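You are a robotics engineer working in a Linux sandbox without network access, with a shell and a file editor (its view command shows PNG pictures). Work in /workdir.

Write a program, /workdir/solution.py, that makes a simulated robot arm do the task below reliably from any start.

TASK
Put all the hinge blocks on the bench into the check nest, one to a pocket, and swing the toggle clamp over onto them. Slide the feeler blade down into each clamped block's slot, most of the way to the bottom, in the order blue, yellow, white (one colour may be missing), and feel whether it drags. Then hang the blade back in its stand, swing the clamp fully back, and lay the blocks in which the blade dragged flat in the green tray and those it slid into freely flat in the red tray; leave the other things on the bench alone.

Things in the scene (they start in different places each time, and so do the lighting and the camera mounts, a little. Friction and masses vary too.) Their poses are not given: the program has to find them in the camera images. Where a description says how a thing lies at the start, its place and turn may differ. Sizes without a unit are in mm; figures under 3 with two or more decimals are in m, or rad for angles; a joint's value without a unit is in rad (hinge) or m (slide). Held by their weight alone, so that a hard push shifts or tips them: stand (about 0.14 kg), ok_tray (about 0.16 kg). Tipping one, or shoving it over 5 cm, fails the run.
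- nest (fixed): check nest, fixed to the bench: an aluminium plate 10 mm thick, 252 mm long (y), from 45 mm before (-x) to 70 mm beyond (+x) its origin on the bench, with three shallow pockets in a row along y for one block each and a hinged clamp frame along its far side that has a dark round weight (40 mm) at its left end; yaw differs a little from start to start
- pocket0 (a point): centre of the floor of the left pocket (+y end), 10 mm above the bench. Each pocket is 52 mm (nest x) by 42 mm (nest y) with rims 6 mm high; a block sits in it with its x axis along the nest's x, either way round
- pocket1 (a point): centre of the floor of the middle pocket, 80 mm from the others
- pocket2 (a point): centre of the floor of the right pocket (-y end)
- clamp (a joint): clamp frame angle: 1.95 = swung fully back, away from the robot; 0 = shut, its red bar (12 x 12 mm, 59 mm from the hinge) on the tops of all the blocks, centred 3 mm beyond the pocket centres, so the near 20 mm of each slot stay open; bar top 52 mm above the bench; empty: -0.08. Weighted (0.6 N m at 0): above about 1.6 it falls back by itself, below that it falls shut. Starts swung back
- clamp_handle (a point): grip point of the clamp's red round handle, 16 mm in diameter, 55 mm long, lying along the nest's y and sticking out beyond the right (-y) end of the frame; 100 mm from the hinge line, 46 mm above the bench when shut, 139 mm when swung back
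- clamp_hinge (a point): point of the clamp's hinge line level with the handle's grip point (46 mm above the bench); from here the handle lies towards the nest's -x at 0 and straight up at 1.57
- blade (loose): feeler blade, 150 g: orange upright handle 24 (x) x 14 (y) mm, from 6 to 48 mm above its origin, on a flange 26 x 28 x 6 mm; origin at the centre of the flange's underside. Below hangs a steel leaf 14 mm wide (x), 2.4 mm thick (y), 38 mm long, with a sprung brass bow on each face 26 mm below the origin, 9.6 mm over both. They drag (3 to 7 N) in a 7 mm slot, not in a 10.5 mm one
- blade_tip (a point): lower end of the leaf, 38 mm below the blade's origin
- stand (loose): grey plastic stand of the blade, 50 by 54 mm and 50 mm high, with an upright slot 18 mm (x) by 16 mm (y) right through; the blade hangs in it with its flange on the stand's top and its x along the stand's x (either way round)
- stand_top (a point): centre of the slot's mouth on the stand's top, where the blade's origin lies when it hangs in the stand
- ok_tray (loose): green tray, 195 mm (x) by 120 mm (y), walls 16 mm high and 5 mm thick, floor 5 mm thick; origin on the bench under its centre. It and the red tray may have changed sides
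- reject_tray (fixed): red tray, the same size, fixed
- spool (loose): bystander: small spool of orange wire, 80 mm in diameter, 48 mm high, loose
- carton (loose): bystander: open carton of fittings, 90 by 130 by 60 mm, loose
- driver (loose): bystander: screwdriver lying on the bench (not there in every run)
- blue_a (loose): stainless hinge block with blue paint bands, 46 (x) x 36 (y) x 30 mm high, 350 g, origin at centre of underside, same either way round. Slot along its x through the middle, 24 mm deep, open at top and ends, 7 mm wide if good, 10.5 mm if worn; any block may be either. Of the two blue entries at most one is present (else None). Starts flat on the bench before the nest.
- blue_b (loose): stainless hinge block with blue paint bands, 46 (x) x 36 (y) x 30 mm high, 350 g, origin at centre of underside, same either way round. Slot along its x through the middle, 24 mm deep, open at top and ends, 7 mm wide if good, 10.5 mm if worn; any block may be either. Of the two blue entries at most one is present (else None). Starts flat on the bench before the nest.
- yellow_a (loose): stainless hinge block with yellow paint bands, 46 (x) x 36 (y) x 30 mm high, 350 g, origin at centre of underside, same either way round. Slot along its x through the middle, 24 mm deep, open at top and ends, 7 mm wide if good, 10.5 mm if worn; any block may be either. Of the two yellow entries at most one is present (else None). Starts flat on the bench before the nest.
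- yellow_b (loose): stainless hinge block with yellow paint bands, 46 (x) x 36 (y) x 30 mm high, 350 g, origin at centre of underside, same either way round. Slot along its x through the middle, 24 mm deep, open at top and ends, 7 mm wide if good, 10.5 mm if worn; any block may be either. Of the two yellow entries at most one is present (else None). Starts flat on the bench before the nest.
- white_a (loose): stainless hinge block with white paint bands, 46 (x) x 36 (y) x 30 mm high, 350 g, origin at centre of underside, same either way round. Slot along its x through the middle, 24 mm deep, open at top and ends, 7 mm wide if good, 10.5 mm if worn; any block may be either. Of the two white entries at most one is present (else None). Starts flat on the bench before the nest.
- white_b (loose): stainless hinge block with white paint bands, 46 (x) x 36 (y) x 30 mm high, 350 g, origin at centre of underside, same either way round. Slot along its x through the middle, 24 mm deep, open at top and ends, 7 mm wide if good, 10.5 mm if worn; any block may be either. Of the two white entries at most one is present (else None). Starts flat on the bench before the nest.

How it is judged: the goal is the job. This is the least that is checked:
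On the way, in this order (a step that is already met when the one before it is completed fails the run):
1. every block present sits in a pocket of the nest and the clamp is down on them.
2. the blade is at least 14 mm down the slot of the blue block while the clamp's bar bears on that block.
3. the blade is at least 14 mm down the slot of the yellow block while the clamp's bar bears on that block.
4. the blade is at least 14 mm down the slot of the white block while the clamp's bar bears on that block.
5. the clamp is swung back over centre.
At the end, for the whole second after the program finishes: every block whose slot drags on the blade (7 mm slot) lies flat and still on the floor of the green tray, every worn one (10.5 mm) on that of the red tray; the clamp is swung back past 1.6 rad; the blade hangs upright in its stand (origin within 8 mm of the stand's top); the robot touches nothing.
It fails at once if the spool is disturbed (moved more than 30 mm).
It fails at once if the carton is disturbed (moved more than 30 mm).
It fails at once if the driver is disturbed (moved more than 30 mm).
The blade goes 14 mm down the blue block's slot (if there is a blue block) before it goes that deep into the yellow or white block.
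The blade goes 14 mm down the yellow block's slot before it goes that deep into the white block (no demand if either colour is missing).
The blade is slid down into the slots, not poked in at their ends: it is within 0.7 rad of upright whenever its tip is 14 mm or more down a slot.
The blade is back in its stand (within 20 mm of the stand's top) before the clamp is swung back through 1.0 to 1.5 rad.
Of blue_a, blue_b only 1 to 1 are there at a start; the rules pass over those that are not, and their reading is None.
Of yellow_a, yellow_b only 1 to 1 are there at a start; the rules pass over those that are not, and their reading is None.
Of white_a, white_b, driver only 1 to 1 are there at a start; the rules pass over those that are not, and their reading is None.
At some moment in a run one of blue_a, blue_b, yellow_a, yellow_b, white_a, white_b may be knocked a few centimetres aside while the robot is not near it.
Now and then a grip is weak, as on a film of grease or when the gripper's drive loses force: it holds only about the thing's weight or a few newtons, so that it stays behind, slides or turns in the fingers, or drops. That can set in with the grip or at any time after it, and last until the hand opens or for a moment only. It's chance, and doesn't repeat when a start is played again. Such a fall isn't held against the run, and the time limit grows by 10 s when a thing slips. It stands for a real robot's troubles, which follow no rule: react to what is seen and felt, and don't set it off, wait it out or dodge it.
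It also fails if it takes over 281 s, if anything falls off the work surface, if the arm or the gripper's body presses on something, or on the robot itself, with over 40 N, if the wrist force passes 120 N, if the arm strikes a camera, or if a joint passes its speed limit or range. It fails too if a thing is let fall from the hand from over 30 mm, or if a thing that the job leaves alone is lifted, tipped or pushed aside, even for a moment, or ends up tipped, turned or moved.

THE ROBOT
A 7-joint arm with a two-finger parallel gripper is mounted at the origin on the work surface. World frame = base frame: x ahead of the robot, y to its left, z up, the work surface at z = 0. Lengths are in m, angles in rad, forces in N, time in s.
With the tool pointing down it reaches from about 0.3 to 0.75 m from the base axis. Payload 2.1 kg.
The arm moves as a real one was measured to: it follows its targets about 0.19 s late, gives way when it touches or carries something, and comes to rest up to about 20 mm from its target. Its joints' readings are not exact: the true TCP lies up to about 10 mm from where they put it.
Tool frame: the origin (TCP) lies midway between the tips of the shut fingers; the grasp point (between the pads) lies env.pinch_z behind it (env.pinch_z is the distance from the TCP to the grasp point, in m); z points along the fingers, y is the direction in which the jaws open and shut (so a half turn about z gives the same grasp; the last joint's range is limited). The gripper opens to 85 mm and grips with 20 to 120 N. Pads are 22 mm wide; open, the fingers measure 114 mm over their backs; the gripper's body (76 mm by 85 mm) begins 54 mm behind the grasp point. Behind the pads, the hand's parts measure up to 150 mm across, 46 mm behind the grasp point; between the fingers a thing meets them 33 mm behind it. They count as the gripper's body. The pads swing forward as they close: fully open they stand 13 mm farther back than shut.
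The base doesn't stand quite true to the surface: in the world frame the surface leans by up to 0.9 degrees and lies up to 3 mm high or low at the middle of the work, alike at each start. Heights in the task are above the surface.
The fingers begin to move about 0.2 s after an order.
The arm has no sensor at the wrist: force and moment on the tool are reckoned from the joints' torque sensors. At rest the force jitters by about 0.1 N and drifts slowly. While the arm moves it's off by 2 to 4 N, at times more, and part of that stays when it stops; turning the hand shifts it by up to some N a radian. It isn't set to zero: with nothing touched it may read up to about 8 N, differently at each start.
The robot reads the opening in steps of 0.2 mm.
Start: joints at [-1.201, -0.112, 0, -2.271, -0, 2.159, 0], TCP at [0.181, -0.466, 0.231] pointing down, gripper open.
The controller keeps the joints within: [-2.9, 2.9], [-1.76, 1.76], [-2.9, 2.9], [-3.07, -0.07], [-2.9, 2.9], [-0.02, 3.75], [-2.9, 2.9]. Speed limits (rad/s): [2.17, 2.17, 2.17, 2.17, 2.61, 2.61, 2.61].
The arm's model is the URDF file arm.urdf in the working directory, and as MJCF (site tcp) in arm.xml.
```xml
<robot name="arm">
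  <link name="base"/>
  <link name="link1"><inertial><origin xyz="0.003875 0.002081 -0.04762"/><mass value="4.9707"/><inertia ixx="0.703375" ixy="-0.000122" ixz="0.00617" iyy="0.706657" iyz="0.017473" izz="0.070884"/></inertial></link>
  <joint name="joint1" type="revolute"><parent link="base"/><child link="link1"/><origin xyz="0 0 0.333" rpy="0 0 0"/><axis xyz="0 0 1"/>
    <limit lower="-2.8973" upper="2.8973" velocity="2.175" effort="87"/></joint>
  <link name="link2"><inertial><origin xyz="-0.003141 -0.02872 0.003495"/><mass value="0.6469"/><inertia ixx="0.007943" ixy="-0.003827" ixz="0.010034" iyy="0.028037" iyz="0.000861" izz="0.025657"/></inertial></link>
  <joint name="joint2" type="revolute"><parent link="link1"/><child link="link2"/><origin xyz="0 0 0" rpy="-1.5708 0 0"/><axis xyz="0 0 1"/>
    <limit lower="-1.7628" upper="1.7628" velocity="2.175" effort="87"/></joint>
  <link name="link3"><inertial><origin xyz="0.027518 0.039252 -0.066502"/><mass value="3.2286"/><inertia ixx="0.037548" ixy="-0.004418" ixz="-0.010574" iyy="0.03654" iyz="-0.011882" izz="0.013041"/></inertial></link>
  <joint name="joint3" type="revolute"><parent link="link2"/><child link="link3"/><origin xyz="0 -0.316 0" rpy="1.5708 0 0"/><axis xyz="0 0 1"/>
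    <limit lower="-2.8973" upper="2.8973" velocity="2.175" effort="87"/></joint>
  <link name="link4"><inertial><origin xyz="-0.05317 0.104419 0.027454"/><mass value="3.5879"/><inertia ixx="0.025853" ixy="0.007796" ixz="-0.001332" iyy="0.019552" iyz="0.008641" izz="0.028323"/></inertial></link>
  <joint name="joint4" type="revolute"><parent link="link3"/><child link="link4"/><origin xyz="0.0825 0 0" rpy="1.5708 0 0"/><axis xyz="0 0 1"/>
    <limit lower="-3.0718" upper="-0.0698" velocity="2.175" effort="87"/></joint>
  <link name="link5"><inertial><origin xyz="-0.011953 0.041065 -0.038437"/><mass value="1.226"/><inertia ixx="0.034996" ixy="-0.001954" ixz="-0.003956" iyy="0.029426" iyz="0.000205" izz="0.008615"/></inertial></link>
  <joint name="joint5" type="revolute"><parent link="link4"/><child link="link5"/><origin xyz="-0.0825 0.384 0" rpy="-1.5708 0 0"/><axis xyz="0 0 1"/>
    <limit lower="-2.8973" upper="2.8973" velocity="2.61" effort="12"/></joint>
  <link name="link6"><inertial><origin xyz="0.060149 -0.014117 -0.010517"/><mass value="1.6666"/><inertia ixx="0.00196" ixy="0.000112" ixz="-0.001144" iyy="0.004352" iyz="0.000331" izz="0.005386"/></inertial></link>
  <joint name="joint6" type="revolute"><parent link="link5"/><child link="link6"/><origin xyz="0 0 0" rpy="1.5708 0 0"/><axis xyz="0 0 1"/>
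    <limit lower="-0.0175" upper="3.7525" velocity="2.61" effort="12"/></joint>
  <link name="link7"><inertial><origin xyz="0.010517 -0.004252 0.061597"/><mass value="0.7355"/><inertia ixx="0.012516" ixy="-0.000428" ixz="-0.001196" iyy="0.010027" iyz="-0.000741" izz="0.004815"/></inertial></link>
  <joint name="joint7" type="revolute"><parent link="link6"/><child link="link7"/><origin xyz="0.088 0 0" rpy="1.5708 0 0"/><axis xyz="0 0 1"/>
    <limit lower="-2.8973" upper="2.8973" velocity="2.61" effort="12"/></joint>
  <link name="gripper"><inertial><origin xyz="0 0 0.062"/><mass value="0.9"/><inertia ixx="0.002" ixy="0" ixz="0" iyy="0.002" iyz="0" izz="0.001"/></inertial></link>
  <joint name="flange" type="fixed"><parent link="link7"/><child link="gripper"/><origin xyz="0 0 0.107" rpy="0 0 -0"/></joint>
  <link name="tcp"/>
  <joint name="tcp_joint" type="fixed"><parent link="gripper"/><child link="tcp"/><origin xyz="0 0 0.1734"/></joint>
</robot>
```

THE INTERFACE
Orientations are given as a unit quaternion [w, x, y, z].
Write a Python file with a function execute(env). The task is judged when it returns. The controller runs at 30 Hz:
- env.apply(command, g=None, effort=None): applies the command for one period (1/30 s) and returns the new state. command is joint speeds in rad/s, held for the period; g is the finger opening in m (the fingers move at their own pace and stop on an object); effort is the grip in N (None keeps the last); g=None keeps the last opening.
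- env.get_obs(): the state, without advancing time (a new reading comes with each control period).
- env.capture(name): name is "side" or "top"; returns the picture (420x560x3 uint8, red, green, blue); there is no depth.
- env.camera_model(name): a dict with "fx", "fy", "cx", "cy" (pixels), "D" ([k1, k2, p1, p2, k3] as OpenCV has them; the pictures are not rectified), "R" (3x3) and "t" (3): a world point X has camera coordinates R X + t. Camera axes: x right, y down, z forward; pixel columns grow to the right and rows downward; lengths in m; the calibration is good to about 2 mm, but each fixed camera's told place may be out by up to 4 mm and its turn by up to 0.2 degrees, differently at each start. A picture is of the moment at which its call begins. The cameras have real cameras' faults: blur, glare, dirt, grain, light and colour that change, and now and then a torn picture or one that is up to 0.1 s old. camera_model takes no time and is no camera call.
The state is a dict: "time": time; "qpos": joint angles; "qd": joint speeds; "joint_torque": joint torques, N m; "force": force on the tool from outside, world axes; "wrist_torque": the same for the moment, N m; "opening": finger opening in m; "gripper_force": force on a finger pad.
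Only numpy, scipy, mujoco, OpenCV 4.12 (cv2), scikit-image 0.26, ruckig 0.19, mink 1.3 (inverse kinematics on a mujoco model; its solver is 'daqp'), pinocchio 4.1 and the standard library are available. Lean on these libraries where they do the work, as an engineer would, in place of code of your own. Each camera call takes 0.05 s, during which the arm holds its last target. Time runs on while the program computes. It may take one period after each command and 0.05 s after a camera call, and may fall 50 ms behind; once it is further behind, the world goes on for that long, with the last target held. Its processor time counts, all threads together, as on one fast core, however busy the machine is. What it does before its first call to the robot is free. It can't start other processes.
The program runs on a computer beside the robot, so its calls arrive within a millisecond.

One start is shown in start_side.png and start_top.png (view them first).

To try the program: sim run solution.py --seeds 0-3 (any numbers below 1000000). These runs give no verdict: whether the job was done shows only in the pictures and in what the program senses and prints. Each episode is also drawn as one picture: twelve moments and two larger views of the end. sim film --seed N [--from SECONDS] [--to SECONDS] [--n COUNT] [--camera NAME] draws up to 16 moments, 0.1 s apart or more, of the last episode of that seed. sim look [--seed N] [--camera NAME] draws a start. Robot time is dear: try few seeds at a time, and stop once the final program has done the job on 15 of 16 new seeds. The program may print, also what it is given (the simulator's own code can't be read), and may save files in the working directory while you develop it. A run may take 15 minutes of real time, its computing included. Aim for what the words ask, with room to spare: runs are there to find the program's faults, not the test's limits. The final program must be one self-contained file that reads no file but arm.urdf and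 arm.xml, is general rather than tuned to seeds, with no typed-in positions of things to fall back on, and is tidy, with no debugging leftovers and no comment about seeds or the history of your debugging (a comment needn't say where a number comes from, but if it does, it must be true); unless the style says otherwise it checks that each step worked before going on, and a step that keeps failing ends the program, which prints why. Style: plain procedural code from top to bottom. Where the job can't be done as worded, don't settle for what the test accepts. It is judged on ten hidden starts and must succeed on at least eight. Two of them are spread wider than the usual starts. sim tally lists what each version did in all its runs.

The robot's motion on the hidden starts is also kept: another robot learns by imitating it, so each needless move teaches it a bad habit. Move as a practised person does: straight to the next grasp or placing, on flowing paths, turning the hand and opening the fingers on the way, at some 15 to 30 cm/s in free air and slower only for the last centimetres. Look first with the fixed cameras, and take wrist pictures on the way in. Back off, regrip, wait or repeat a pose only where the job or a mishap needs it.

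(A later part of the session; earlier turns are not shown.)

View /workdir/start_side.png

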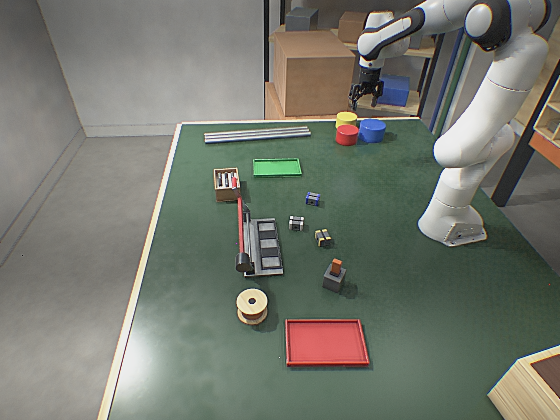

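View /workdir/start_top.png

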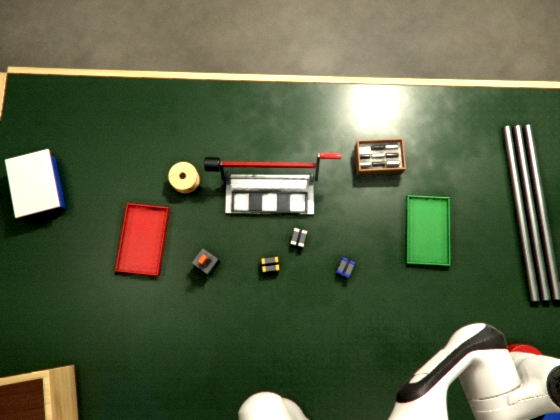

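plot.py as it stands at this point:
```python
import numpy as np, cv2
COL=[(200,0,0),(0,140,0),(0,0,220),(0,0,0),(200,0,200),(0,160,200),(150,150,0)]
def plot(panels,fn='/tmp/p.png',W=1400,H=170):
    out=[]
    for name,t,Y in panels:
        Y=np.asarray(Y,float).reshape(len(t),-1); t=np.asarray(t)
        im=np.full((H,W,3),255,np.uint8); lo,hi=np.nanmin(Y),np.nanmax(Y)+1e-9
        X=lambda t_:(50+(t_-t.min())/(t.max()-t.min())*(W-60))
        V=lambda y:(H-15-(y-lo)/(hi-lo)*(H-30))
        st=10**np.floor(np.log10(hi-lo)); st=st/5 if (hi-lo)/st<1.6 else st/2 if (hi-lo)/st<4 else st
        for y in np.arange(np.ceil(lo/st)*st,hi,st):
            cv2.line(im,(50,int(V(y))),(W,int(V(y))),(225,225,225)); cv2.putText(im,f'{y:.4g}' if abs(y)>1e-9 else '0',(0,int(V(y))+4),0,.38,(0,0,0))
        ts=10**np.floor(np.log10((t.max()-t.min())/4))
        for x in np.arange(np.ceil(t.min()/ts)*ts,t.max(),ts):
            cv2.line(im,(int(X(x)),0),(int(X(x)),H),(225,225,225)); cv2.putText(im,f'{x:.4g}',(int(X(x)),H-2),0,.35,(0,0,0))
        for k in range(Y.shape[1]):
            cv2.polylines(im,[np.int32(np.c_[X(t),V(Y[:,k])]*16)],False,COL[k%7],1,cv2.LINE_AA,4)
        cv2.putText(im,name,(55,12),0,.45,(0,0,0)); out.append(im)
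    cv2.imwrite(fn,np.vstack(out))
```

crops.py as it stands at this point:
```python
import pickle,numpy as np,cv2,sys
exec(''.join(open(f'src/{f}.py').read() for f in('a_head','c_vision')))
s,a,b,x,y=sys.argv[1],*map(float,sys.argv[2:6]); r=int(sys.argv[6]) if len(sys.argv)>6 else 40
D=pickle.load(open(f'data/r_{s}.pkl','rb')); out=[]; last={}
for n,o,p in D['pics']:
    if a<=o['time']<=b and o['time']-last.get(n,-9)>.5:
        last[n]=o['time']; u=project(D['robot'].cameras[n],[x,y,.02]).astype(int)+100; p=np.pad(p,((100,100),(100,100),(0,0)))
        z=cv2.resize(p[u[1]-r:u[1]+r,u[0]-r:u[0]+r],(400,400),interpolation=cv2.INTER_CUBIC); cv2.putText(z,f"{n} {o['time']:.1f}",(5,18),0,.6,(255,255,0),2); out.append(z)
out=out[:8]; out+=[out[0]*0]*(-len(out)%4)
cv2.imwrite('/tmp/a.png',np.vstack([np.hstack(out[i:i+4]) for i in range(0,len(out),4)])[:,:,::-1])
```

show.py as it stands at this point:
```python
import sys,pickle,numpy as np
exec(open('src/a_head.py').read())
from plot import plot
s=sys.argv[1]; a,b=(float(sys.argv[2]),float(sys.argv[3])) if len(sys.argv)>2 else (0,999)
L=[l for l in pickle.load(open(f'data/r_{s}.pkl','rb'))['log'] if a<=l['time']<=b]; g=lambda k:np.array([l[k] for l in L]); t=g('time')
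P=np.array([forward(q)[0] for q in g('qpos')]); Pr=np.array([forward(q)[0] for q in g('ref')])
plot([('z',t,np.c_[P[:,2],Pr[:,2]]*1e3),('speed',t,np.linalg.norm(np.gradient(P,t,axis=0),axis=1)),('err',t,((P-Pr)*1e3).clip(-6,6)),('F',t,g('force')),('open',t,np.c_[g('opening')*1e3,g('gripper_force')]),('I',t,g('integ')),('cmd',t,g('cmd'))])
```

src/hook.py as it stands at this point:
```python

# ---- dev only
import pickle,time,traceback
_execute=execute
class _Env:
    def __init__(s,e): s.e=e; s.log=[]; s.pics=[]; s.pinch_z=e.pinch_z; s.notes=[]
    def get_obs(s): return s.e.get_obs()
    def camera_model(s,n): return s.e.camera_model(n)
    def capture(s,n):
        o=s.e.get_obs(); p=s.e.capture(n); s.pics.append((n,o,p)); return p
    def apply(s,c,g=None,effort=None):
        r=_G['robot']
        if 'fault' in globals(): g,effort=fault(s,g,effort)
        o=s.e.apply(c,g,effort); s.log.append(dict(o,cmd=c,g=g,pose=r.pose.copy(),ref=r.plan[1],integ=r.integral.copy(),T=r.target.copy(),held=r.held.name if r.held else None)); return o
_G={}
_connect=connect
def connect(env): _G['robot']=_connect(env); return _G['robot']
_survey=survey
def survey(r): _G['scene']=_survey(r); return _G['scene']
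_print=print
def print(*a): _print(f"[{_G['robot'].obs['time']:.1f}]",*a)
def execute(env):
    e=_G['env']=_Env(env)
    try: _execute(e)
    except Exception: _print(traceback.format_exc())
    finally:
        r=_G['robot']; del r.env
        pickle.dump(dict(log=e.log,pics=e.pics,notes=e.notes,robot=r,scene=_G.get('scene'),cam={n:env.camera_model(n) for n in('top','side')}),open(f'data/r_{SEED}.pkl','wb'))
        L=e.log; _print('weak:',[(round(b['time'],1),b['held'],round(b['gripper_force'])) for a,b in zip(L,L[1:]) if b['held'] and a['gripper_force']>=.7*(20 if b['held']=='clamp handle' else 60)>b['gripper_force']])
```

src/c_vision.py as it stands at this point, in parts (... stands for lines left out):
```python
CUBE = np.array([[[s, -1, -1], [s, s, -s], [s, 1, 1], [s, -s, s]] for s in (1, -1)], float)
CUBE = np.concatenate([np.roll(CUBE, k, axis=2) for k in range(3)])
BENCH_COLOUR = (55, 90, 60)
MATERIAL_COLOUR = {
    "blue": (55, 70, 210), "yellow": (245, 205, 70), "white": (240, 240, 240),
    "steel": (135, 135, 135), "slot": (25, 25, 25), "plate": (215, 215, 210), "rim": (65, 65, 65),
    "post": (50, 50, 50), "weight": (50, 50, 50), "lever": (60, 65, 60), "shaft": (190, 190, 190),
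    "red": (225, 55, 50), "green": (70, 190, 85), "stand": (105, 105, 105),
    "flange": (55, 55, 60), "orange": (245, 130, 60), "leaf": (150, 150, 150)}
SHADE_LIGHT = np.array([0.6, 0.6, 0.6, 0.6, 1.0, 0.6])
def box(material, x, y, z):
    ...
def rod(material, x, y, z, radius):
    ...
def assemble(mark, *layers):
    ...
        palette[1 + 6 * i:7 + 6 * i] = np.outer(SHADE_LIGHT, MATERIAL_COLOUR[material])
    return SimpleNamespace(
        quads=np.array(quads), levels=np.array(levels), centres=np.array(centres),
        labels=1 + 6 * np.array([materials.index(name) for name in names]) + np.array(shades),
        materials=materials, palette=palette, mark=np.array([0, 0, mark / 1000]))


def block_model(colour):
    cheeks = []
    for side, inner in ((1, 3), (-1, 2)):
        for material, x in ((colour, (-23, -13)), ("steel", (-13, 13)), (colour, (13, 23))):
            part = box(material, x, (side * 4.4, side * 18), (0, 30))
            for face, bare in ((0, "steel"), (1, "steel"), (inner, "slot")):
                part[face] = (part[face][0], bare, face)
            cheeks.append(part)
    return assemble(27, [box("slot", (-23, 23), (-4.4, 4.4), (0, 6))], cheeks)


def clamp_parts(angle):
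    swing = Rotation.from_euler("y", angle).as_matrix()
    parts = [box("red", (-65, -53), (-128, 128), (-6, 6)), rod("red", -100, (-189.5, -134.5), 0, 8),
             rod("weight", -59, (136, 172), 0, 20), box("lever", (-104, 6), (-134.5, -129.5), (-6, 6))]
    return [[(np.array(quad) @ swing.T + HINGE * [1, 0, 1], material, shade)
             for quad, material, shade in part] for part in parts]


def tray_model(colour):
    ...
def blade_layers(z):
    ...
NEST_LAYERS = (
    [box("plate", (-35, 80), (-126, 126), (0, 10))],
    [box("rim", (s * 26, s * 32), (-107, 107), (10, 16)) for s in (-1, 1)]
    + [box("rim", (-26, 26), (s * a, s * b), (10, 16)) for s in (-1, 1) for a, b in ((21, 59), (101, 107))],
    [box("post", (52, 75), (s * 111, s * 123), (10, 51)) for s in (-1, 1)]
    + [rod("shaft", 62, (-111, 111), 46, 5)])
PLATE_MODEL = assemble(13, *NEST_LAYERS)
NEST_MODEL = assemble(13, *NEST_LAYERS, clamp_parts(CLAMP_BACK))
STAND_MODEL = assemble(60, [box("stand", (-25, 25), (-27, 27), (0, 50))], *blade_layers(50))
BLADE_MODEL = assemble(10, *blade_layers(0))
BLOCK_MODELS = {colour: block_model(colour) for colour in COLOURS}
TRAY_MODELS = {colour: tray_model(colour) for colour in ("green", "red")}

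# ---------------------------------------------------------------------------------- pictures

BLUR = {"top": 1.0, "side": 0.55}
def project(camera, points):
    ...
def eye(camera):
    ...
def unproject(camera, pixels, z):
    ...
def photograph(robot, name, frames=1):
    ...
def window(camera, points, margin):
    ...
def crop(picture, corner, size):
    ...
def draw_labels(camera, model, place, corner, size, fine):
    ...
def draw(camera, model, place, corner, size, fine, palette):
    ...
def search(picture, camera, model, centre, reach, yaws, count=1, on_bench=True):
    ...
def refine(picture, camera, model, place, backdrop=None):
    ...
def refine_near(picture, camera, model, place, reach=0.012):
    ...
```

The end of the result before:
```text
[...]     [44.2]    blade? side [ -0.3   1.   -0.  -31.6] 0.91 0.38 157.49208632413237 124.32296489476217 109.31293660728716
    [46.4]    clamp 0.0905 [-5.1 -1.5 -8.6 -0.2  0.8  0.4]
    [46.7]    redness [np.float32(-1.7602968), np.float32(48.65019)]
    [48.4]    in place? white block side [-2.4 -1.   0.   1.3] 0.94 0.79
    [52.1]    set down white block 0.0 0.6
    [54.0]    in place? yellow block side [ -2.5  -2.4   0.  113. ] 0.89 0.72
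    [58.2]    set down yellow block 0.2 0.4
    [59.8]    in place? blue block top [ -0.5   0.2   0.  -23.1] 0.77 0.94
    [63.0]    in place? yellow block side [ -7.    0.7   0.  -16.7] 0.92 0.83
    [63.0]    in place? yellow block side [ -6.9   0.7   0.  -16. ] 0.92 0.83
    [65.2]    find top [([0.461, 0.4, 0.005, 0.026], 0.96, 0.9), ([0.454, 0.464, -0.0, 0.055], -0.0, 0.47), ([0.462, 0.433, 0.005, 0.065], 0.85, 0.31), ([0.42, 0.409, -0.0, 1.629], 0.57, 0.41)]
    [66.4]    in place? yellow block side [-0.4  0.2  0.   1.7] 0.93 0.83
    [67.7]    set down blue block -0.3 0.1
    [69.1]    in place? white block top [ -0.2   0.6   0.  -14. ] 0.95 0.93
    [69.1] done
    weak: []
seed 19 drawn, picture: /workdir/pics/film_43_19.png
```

```bash
cd /workdir; sed -i 's/pics=e.pics,/pics=e.pics[:90],/' src/hook.py; cat > t_aim.py <<'E'
import pickle,sys
exec(''.join(open(f'src/{f}.py').read() for f in('a_head','b_motion','c_vision','d_scene','e_task')))
np.set_printoptions(precision=2,suppress=True,linewidth=190)
sm=lambda p:cv2.GaussianBlur(p.astype('f4'),(0,0),.6)
class E:
    def __init__(s,P): s.P=list(P)
    def capture(s,n): return s.P.pop(0)[2]
for s in sys.argv[1:]:
    D=pickle.load(open(f'data/r_{s}.pkl','rb')); r=D['robot']; cams=r.cameras; r.env=E(D['pics']); caps=r.cap_sightings; r.cap_sightings=[]; r.tie_points=[]; r.cameras=dict(r.told); sc=survey(r)
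    print('seed',s)
    for k in (0,2,4,6,8,len(caps)):
        r.cap_sightings=caps[:k]; correct_cameras(r,sc); print('  ',k,(sc.nest.place-D['scene'].nest.place)*1e3,end='')
    top=sm(np.median([p[2] for p in D['pics'][:3]],0)); f=refine(top,cams['top'],PLATE_MODEL,sc.nest.place); side=sm(np.median([p[2] for p in D['pics'][3:6]],0)); g=refine(side,cams['side'],PLATE_MODEL,sc.nest.place)
    print('\n  plate-nest',(f.place-sc.nest.place)*1e3,'side',(g.place-sc.nest.place)*1e3)
    print('  capres',np.array([project(cams[n],p)-u for n,p,u in caps if n=='top']).T)
    L=D['log']
    for a,b in zip(L,L[1:]):
        if a['held']!=b['held'] and a['held'] and 'block' in a['held'] and a['time']<30:
            B=[x for x in sc.blocks if x.name==a['held']][0]; pk=pocket_of(sc,B); P,R,_=forward(a['qpos']); print('  ',B.name,'tcp',to_local(pk,P)*1e3,'seen',end=' ')
            for n,o,p in D['pics']:
                if n=='top' and a['time']+1<o['time']<42 and in_view(cams[n],o['qpos'],pk[:3]+B.model.mark,.02):
                    f=refine(sm(p),cams[n],B.model,pk,sc.backdrops[n]); print(to_local(pk,f.place[:3])[:2]*1e3,round((f.place[3]-pk[3])*1e3),end=' '); break
            print()
E
OMP_NUM_THREADS=1 python3 t_aim.py 19 11 4 3 0; python3 crops.py 19 0 11 .525 -.02 25;  python3 show.py 19 4 8
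```

View /tmp/a.png

View /tmp/p.png

```text
seed 19
   0 [3.59 3.02 0.   0.  ]   2 [-0.48 -0.66  0.    0.  ]   4 [-0.12 -0.37  0.    0.  ]   6 [ 0.02 -0.27  0.    0.  ]   8 [ 0.12 -0.17  0.    0.  ]   13 [0. 0. 0. 0.]
  plate-nest [ 0.14 -0.08  0.   -3.31] side [ 0.64 -0.11  0.    4.11]
  capres [[ 0.03  0.02  0.02  0.1   0.03 -0.07  0.03 -0.09  0.04 -0.01  0.02]
 [ 0.13  0.05 -0.03  0.21  0.09 -0.12 -0.04 -0.23  0.03 -0.05 -0.08]]
   blue block tcp [ 2.63  3.85 17.26] seen [2.56 0.53] -33 
   white block tcp [ 0.2  -0.46 11.49] seen [-2.89 -1.55] 2 
   yellow block tcp [-0.7  -0.29 11.29] seen [ 0.61 -0.3 ] 5 
seed 11
   0 [-0.01 -1.69  0.    0.  ]   2 [-0.52  0.2   0.    0.  ]   4 [-0.15  0.33  0.    0.  ]   6 [-0.13 -0.02  0.    0.  ]   8 [-0.08  0.02  0.    0.  ]   21 [0. 0. 0. 0.]
  plate-nest [-0.04  0.27  0.   -1.67] side [-0.67  0.99  0.   -3.97]
  capres [[-0.02 -0.02  0.11 -0.01 -0.03  0.12  0.09 -0.07  0.02 -0.08  0.12]
 [ 0.1  -0.47  0.07  0.07 -0.14 -0.07  0.2  -0.25 -0.08  0.02  0.12]]
   blue block tcp [ 0.3  -0.75 11.12] seen [-0.25 -1.32] -16 
   yellow block tcp [-0.55 -0.48 11.11] seen [-0.22 -0.35] -26 
   white block tcp [-6.5  -0.15 11.23] seen [ 2.07 -0.45] 3 
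seed 4
   0 [-1.62  0.38  0.    0.  ]   2 [ 0.25 -0.75  0.    0.  ]   4 [ 0.17 -0.46  0.    0.  ]   6 [ 0.   -0.35  0.    0.  ]   8 [ 0.02 -0.23  0.    0.  ]   14 [0. 0. 0. 0.]
  plate-nest [-0.07  0.19  0.   -0.86] side [0.43 1.34 0.   7.78]
  capres [[ 0.15  0.09  0.03  0.1  -0.11 -0.03 -0.02 -0.12]
 [ 0.03 -0.06 -0.08  0.05 -0.05 -0.01  0.01 -0.04]]
   yellow block tcp [-1.85  0.73 11.96] seen [-2.99  0.13] -1 
   blue block tcp [ 0.17  0.08 11.99] seen [0.19 1.  ] -43 
seed 3
   0 [-0.31 -0.93  0.    1.52]   2 [ 0.77 -0.07  0.    1.52]   4 [0.69 0.   0.   1.52]   6 [0.59 0.46 0.   1.52]   8 [0.38 0.47 0.   1.52]   22 [0.05 0.23 0.   1.52]
  plate-nest [ 0.34 -0.2   0.   -0.1 ] side [-1.38  0.92  0.   -5.17]
  capres [[ 0.12  0.11 -0.29 -0.08 -0.01  0.08  0.18  0.04 -0.29 -0.    0.09]
 [-0.1  -0.05 -0.16  0.12  0.    0.07  0.1  -0.21 -0.06 -0.11  0.19]]
   white block tcp [ 0.34  0.44 10.34] seen [2.31 0.71] -9 
   yellow block tcp [ 0.22  0.87 10.19] seen [-0.05  1.92] -14 
   blue block tcp [ 0.03  0.75 10.61] seen [-0.53  0.85] 7 
seed 0
   0 [1.02 0.68 0.   0.15]   2 [-0.06  0.34  0.    0.15]   4 [-0.14  0.26  0.    0.15]   6 [-0.    0.09  0.    0.15]   8 [-0.23  0.16  0.    0.15]   21 [0.03 0.05 0.   0.15]
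  plate-nest [ 0.01 -0.05  0.    0.35] side [ 0.01  1.48  0.   -0.03]
  capres [[-0.14 -0.07  0.09 -0.05  0.21 -0.04 -0.08 -0.02 -0.02  0.02  0.19]
 [ 0.03 -0.01 -0.09  0.21 -0.18 -0.09 -0.06  0.37 -0.    0.01 -0.26]]
   yellow block tcp [ 0.3   0.72 10.55] seen [-1.17  1.82] 10 
   blue block tcp [-0.28  0.07 13.78] seen [-0.59  1.67] -23 
   white block tcp [ 0.06 -0.56 10.71] seen [1.55 0.93] -22
```

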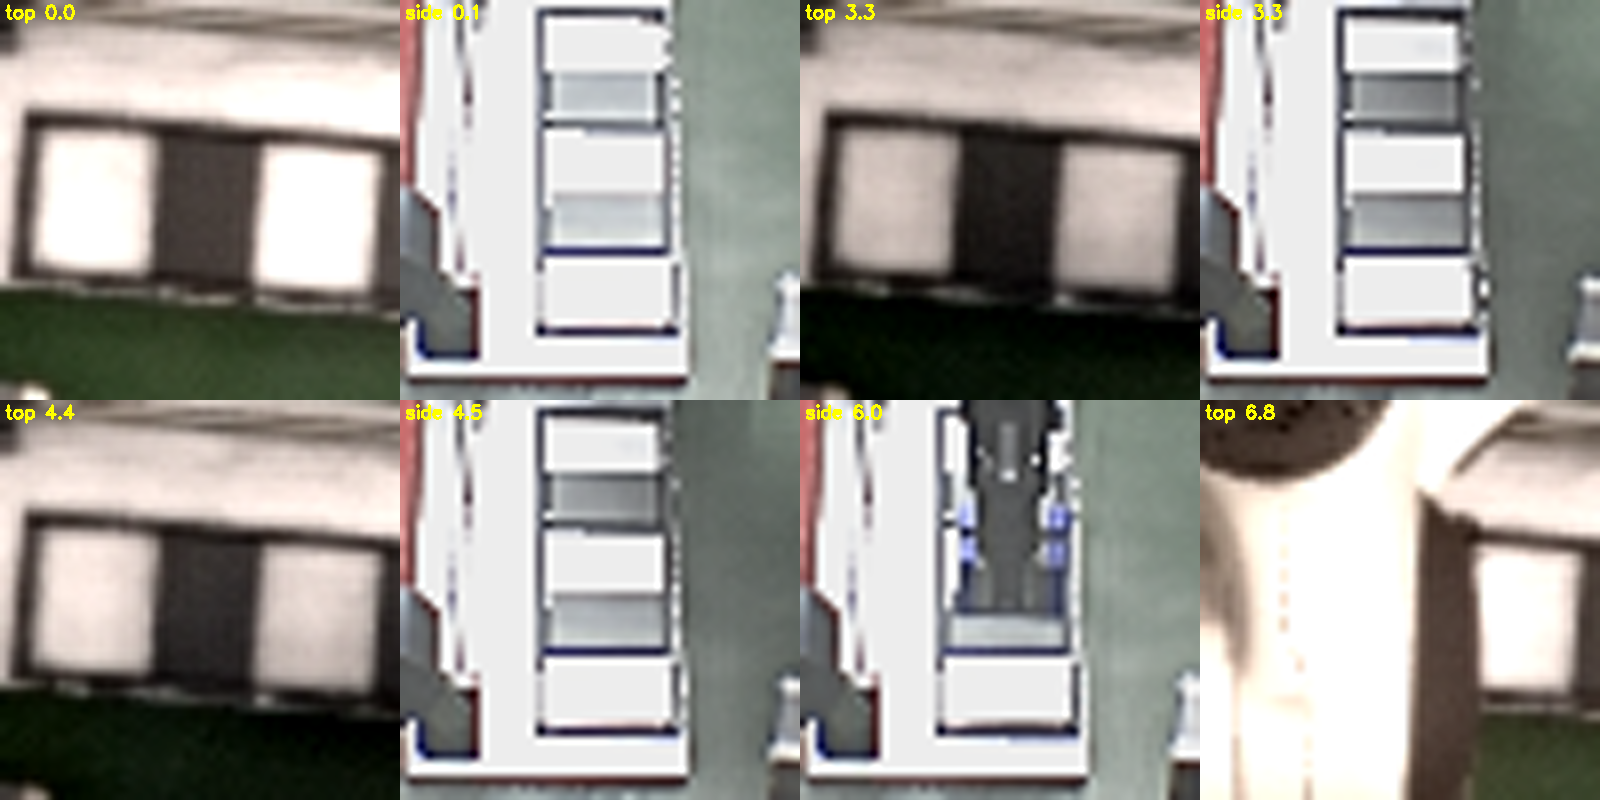

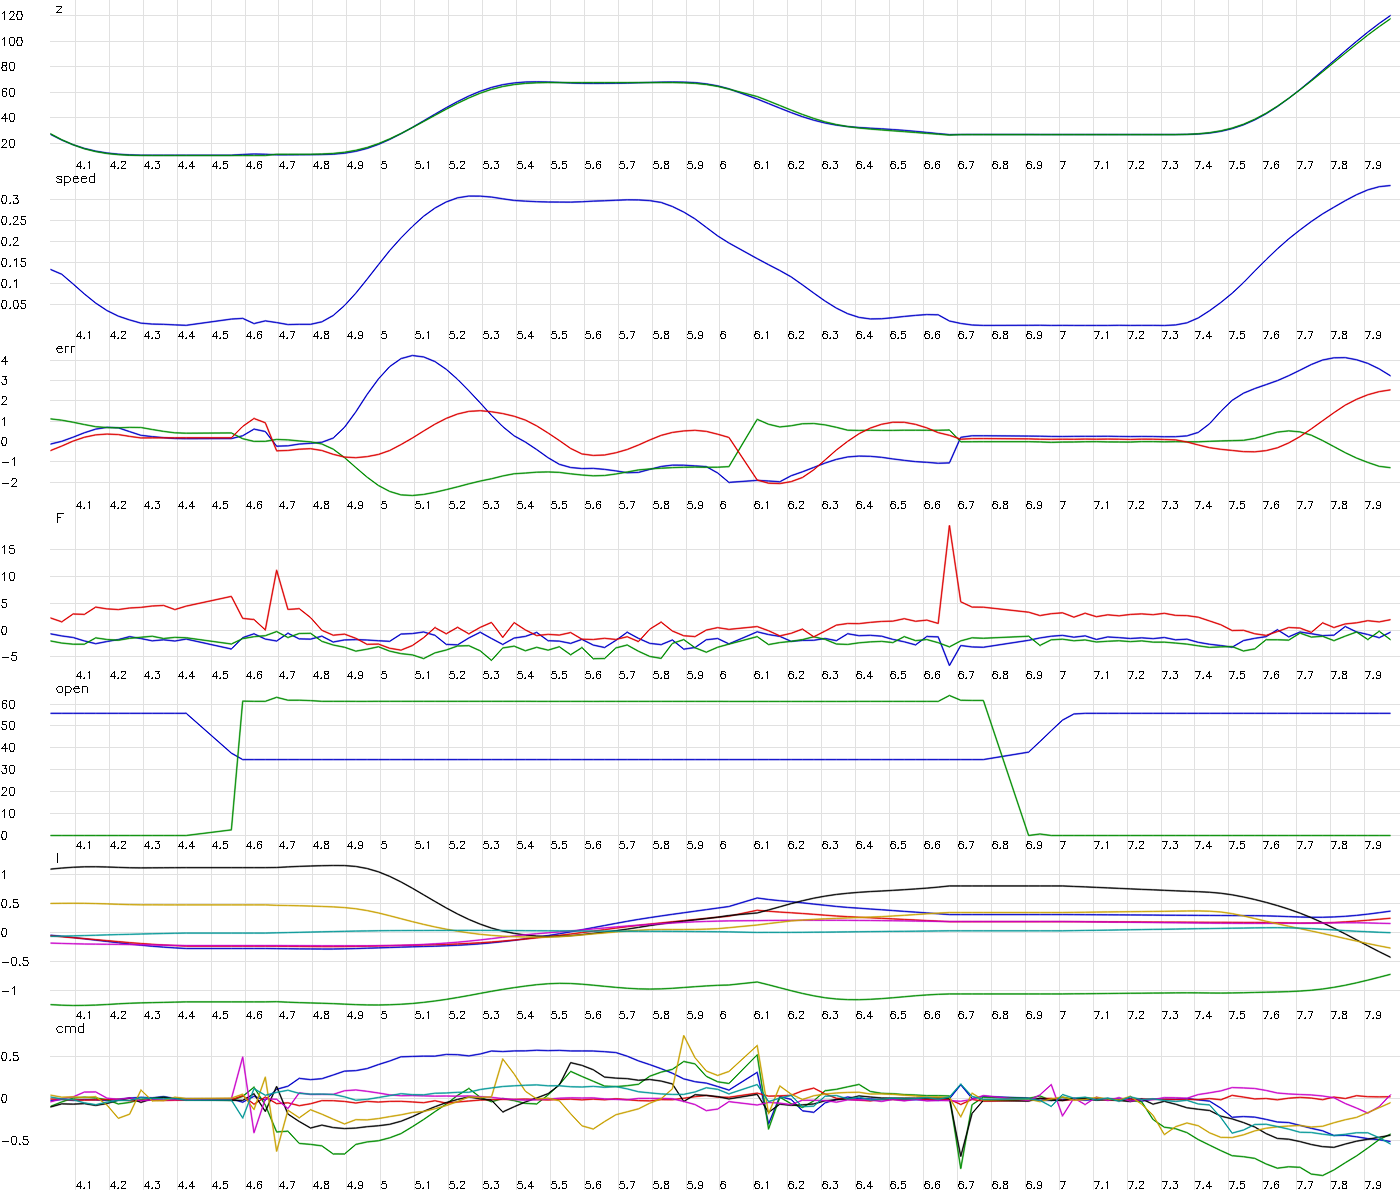

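```bash
cd /workdir; python3 show.py 19 9.5 16; python3 - <<'E'
import pickle,sys
exec(''.join(open(f'src/{f}.py').read() for f in('a_head','b_motion','c_vision','d_scene','e_task')))
out=[]
for s,name in((19,'white block'),(11,'white block'),(3,'white block')):
    D=pickle.load(open(f'data/r_{s}.pkl','rb')); L=[l for l in D['log'] if l['held']==name and l['time']<30]; cam=D['robot'].cameras
    P,R,_=forward(L[-1]['qpos']); B=[b for b in D['scene'].blocks if b.name==name][0]; pl=np.r_[P[:2],.01,np.arctan2(R[1,0],R[0,0])]; row=[]
    for n,t0,k in(('side',L[-1]['time'],0),('side',L[-1]['time']+1,0),('top',L[-1]['time']+2,0)):
        for nn,o,p in D['pics']:
            if nn==n and o['time']>t0 and (t0==L[-1]['time'] or in_view(cam[n],o['qpos'],P,.02)):
                u=project(cam[n],P).astype(int)-16; z=cv2.resize(p[u[1]:u[1]+32,u[0]:u[0]+32],None,fx=12,fy=12,interpolation=cv2.INTER_CUBIC)
                for q in project(cam[n],to_bench(pl,B.model.quads[B.model.labels%6==5])): cv2.polylines(z,[np.int32((q-u+.5)*12)],True,(255,0,255))
                row.append(z); break
    out.append(np.hstack(row+[row[0]*0]*(3-len(row))))
cv2.imwrite('/tmp/a.png',np.vstack(out)[:,:,::-1])
E
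```

View /tmp/a.png

View /tmp/p.png

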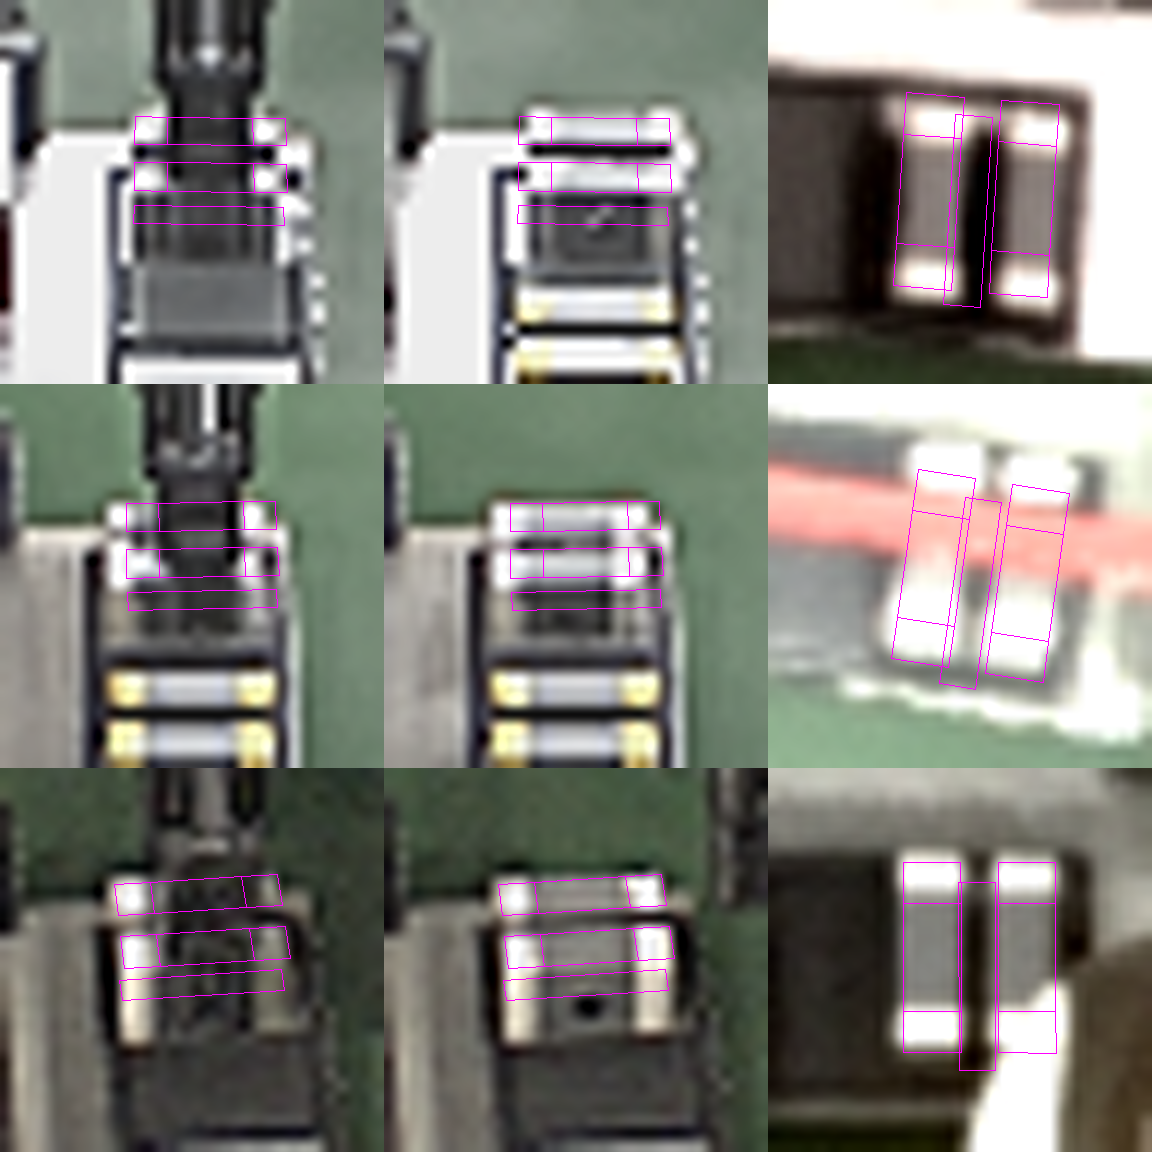

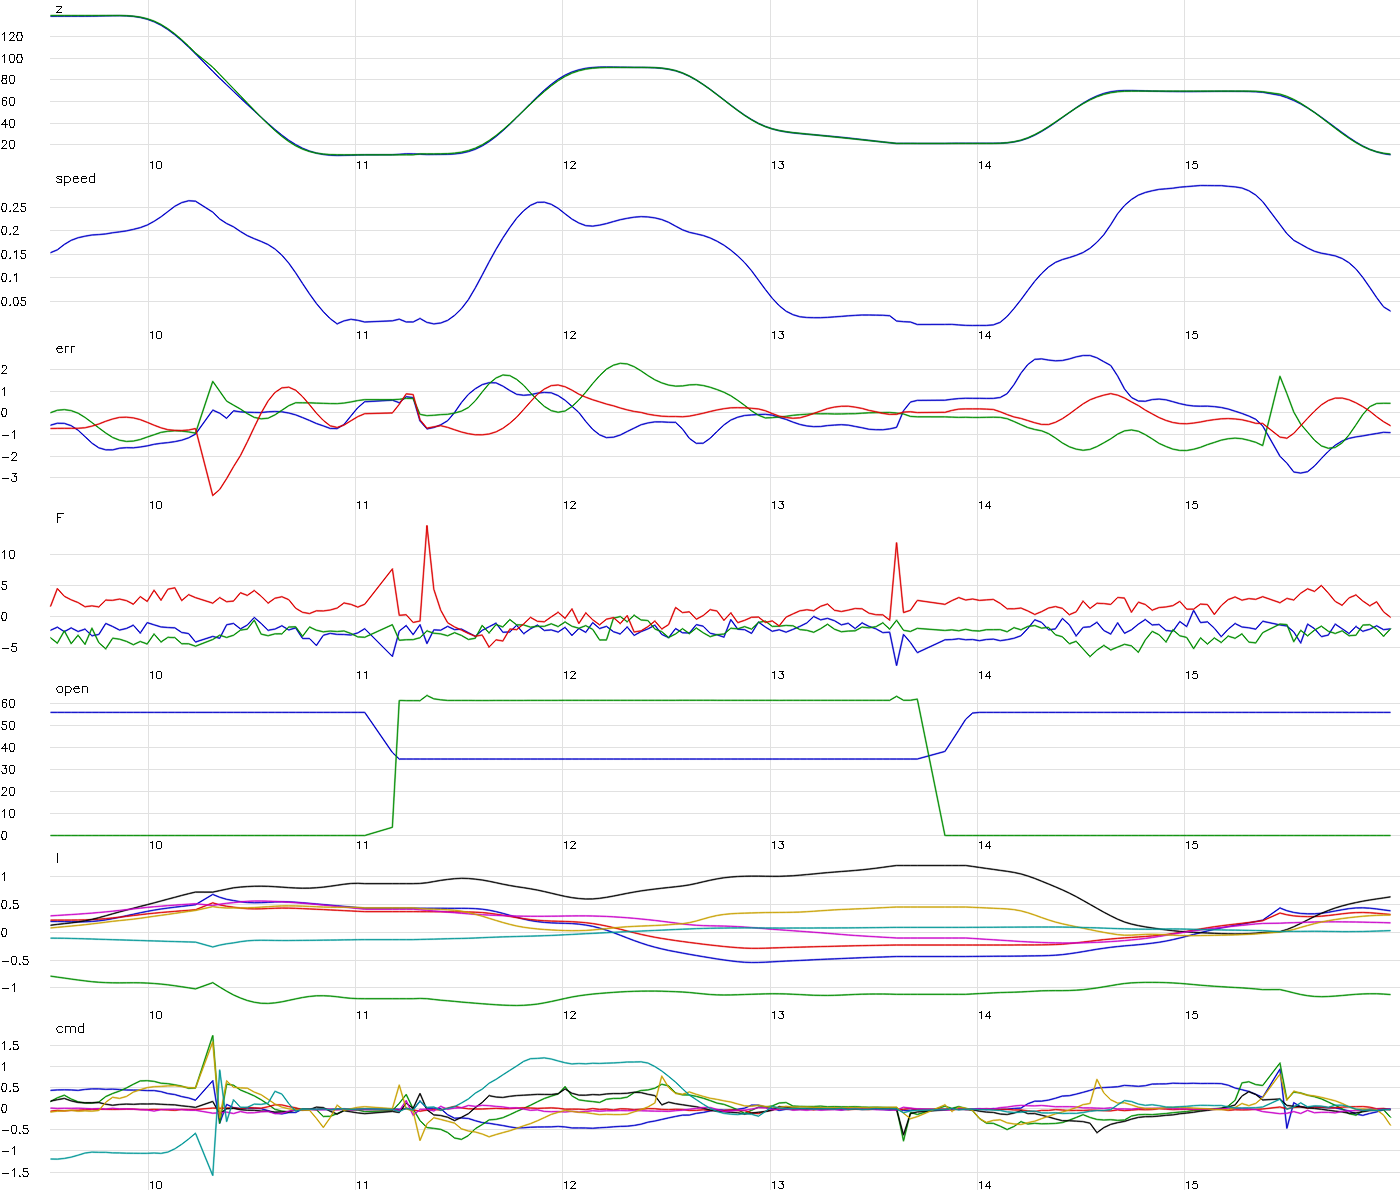

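```bash
cd /workdir; cat > t_slot.py <<'E'
import pickle,sys
src=''.join(open(f'src/{f}.py').read() for f in('a_head','b_motion','c_vision','d_scene','e_task')); exec(src)
from plot import plot
class E:
    def __init__(s,P): s.P=list(P)
    def capture(s,n): return s.P.pop(0)[2]
i=src.index('def block_model'); code=src[i:src.index('def clamp_parts')]
def bm(c,w):
    d=dict(globals()); exec(code.replace('4.4',str(w/2)),d); return d['block_model'](c)
def slots(top,side,cams,blocks):
    o=[]
    for b in blocks:
        r=[np.log((1-refine(im,cams[n],bm(b.colour,7),b.place).explained)/(1-refine(im,cams[n],bm(b.colour,10.5),b.place).explained)) for n,im in(('top',top),('side',side))]
        o.append(f"{b.colour}:{'tight' if sum(r)<0 else 'worn'}({r[0]:.2f},{r[1]:.2f})")
    return o
if __name__=='__main__':
  pan=[]
  for s in sys.argv[1:]:
    D=pickle.load(open(f'data/r_{s}.pkl','rb')); r=D['robot']; r.env=E(D['pics']); r.cap_sightings=[]; r.tie_points=[]; r.cameras=dict(r.told); sc=survey(r); r.env=E(D['pics'])
    print(s,*slots(photograph(r,'top',3),photograph(r,'side',3),r.cameras,sc.blocks),[b.drags for b in D['scene'].blocks])
    L=[l for l in D['log'] if l['held']=='blade']; z=np.array([forward(l['qpos'])[0][2] for l in L])
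    pan.append((s,[l['time'] for l in L],np.c_[[l['force'] for l in L],((.087-z)*500).clip(-5)]))
  plot(pan,H=260)
E
OMP_NUM_THREADS=1 python3 t_slot.py 19 11 4 3
```

View /tmp/p.png

```text
19 blue:tight(-0.55,-0.17) yellow:tight(-0.32,-0.14) white:worn(0.38,0.41) [np.True_, np.True_, np.False_]
11 blue:worn(0.18,0.09) yellow:worn(-0.10,0.10) white:tight(-0.17,-0.27) [np.False_, np.False_, np.True_]
4 blue:worn(0.15,0.08) yellow:tight(-0.30,-0.08) [np.False_, np.True_]
3 blue:worn(0.48,0.37) yellow:tight(-0.39,-0.07) white:tight(-0.32,-0.08) [np.False_, np.True_, np.True_]
```

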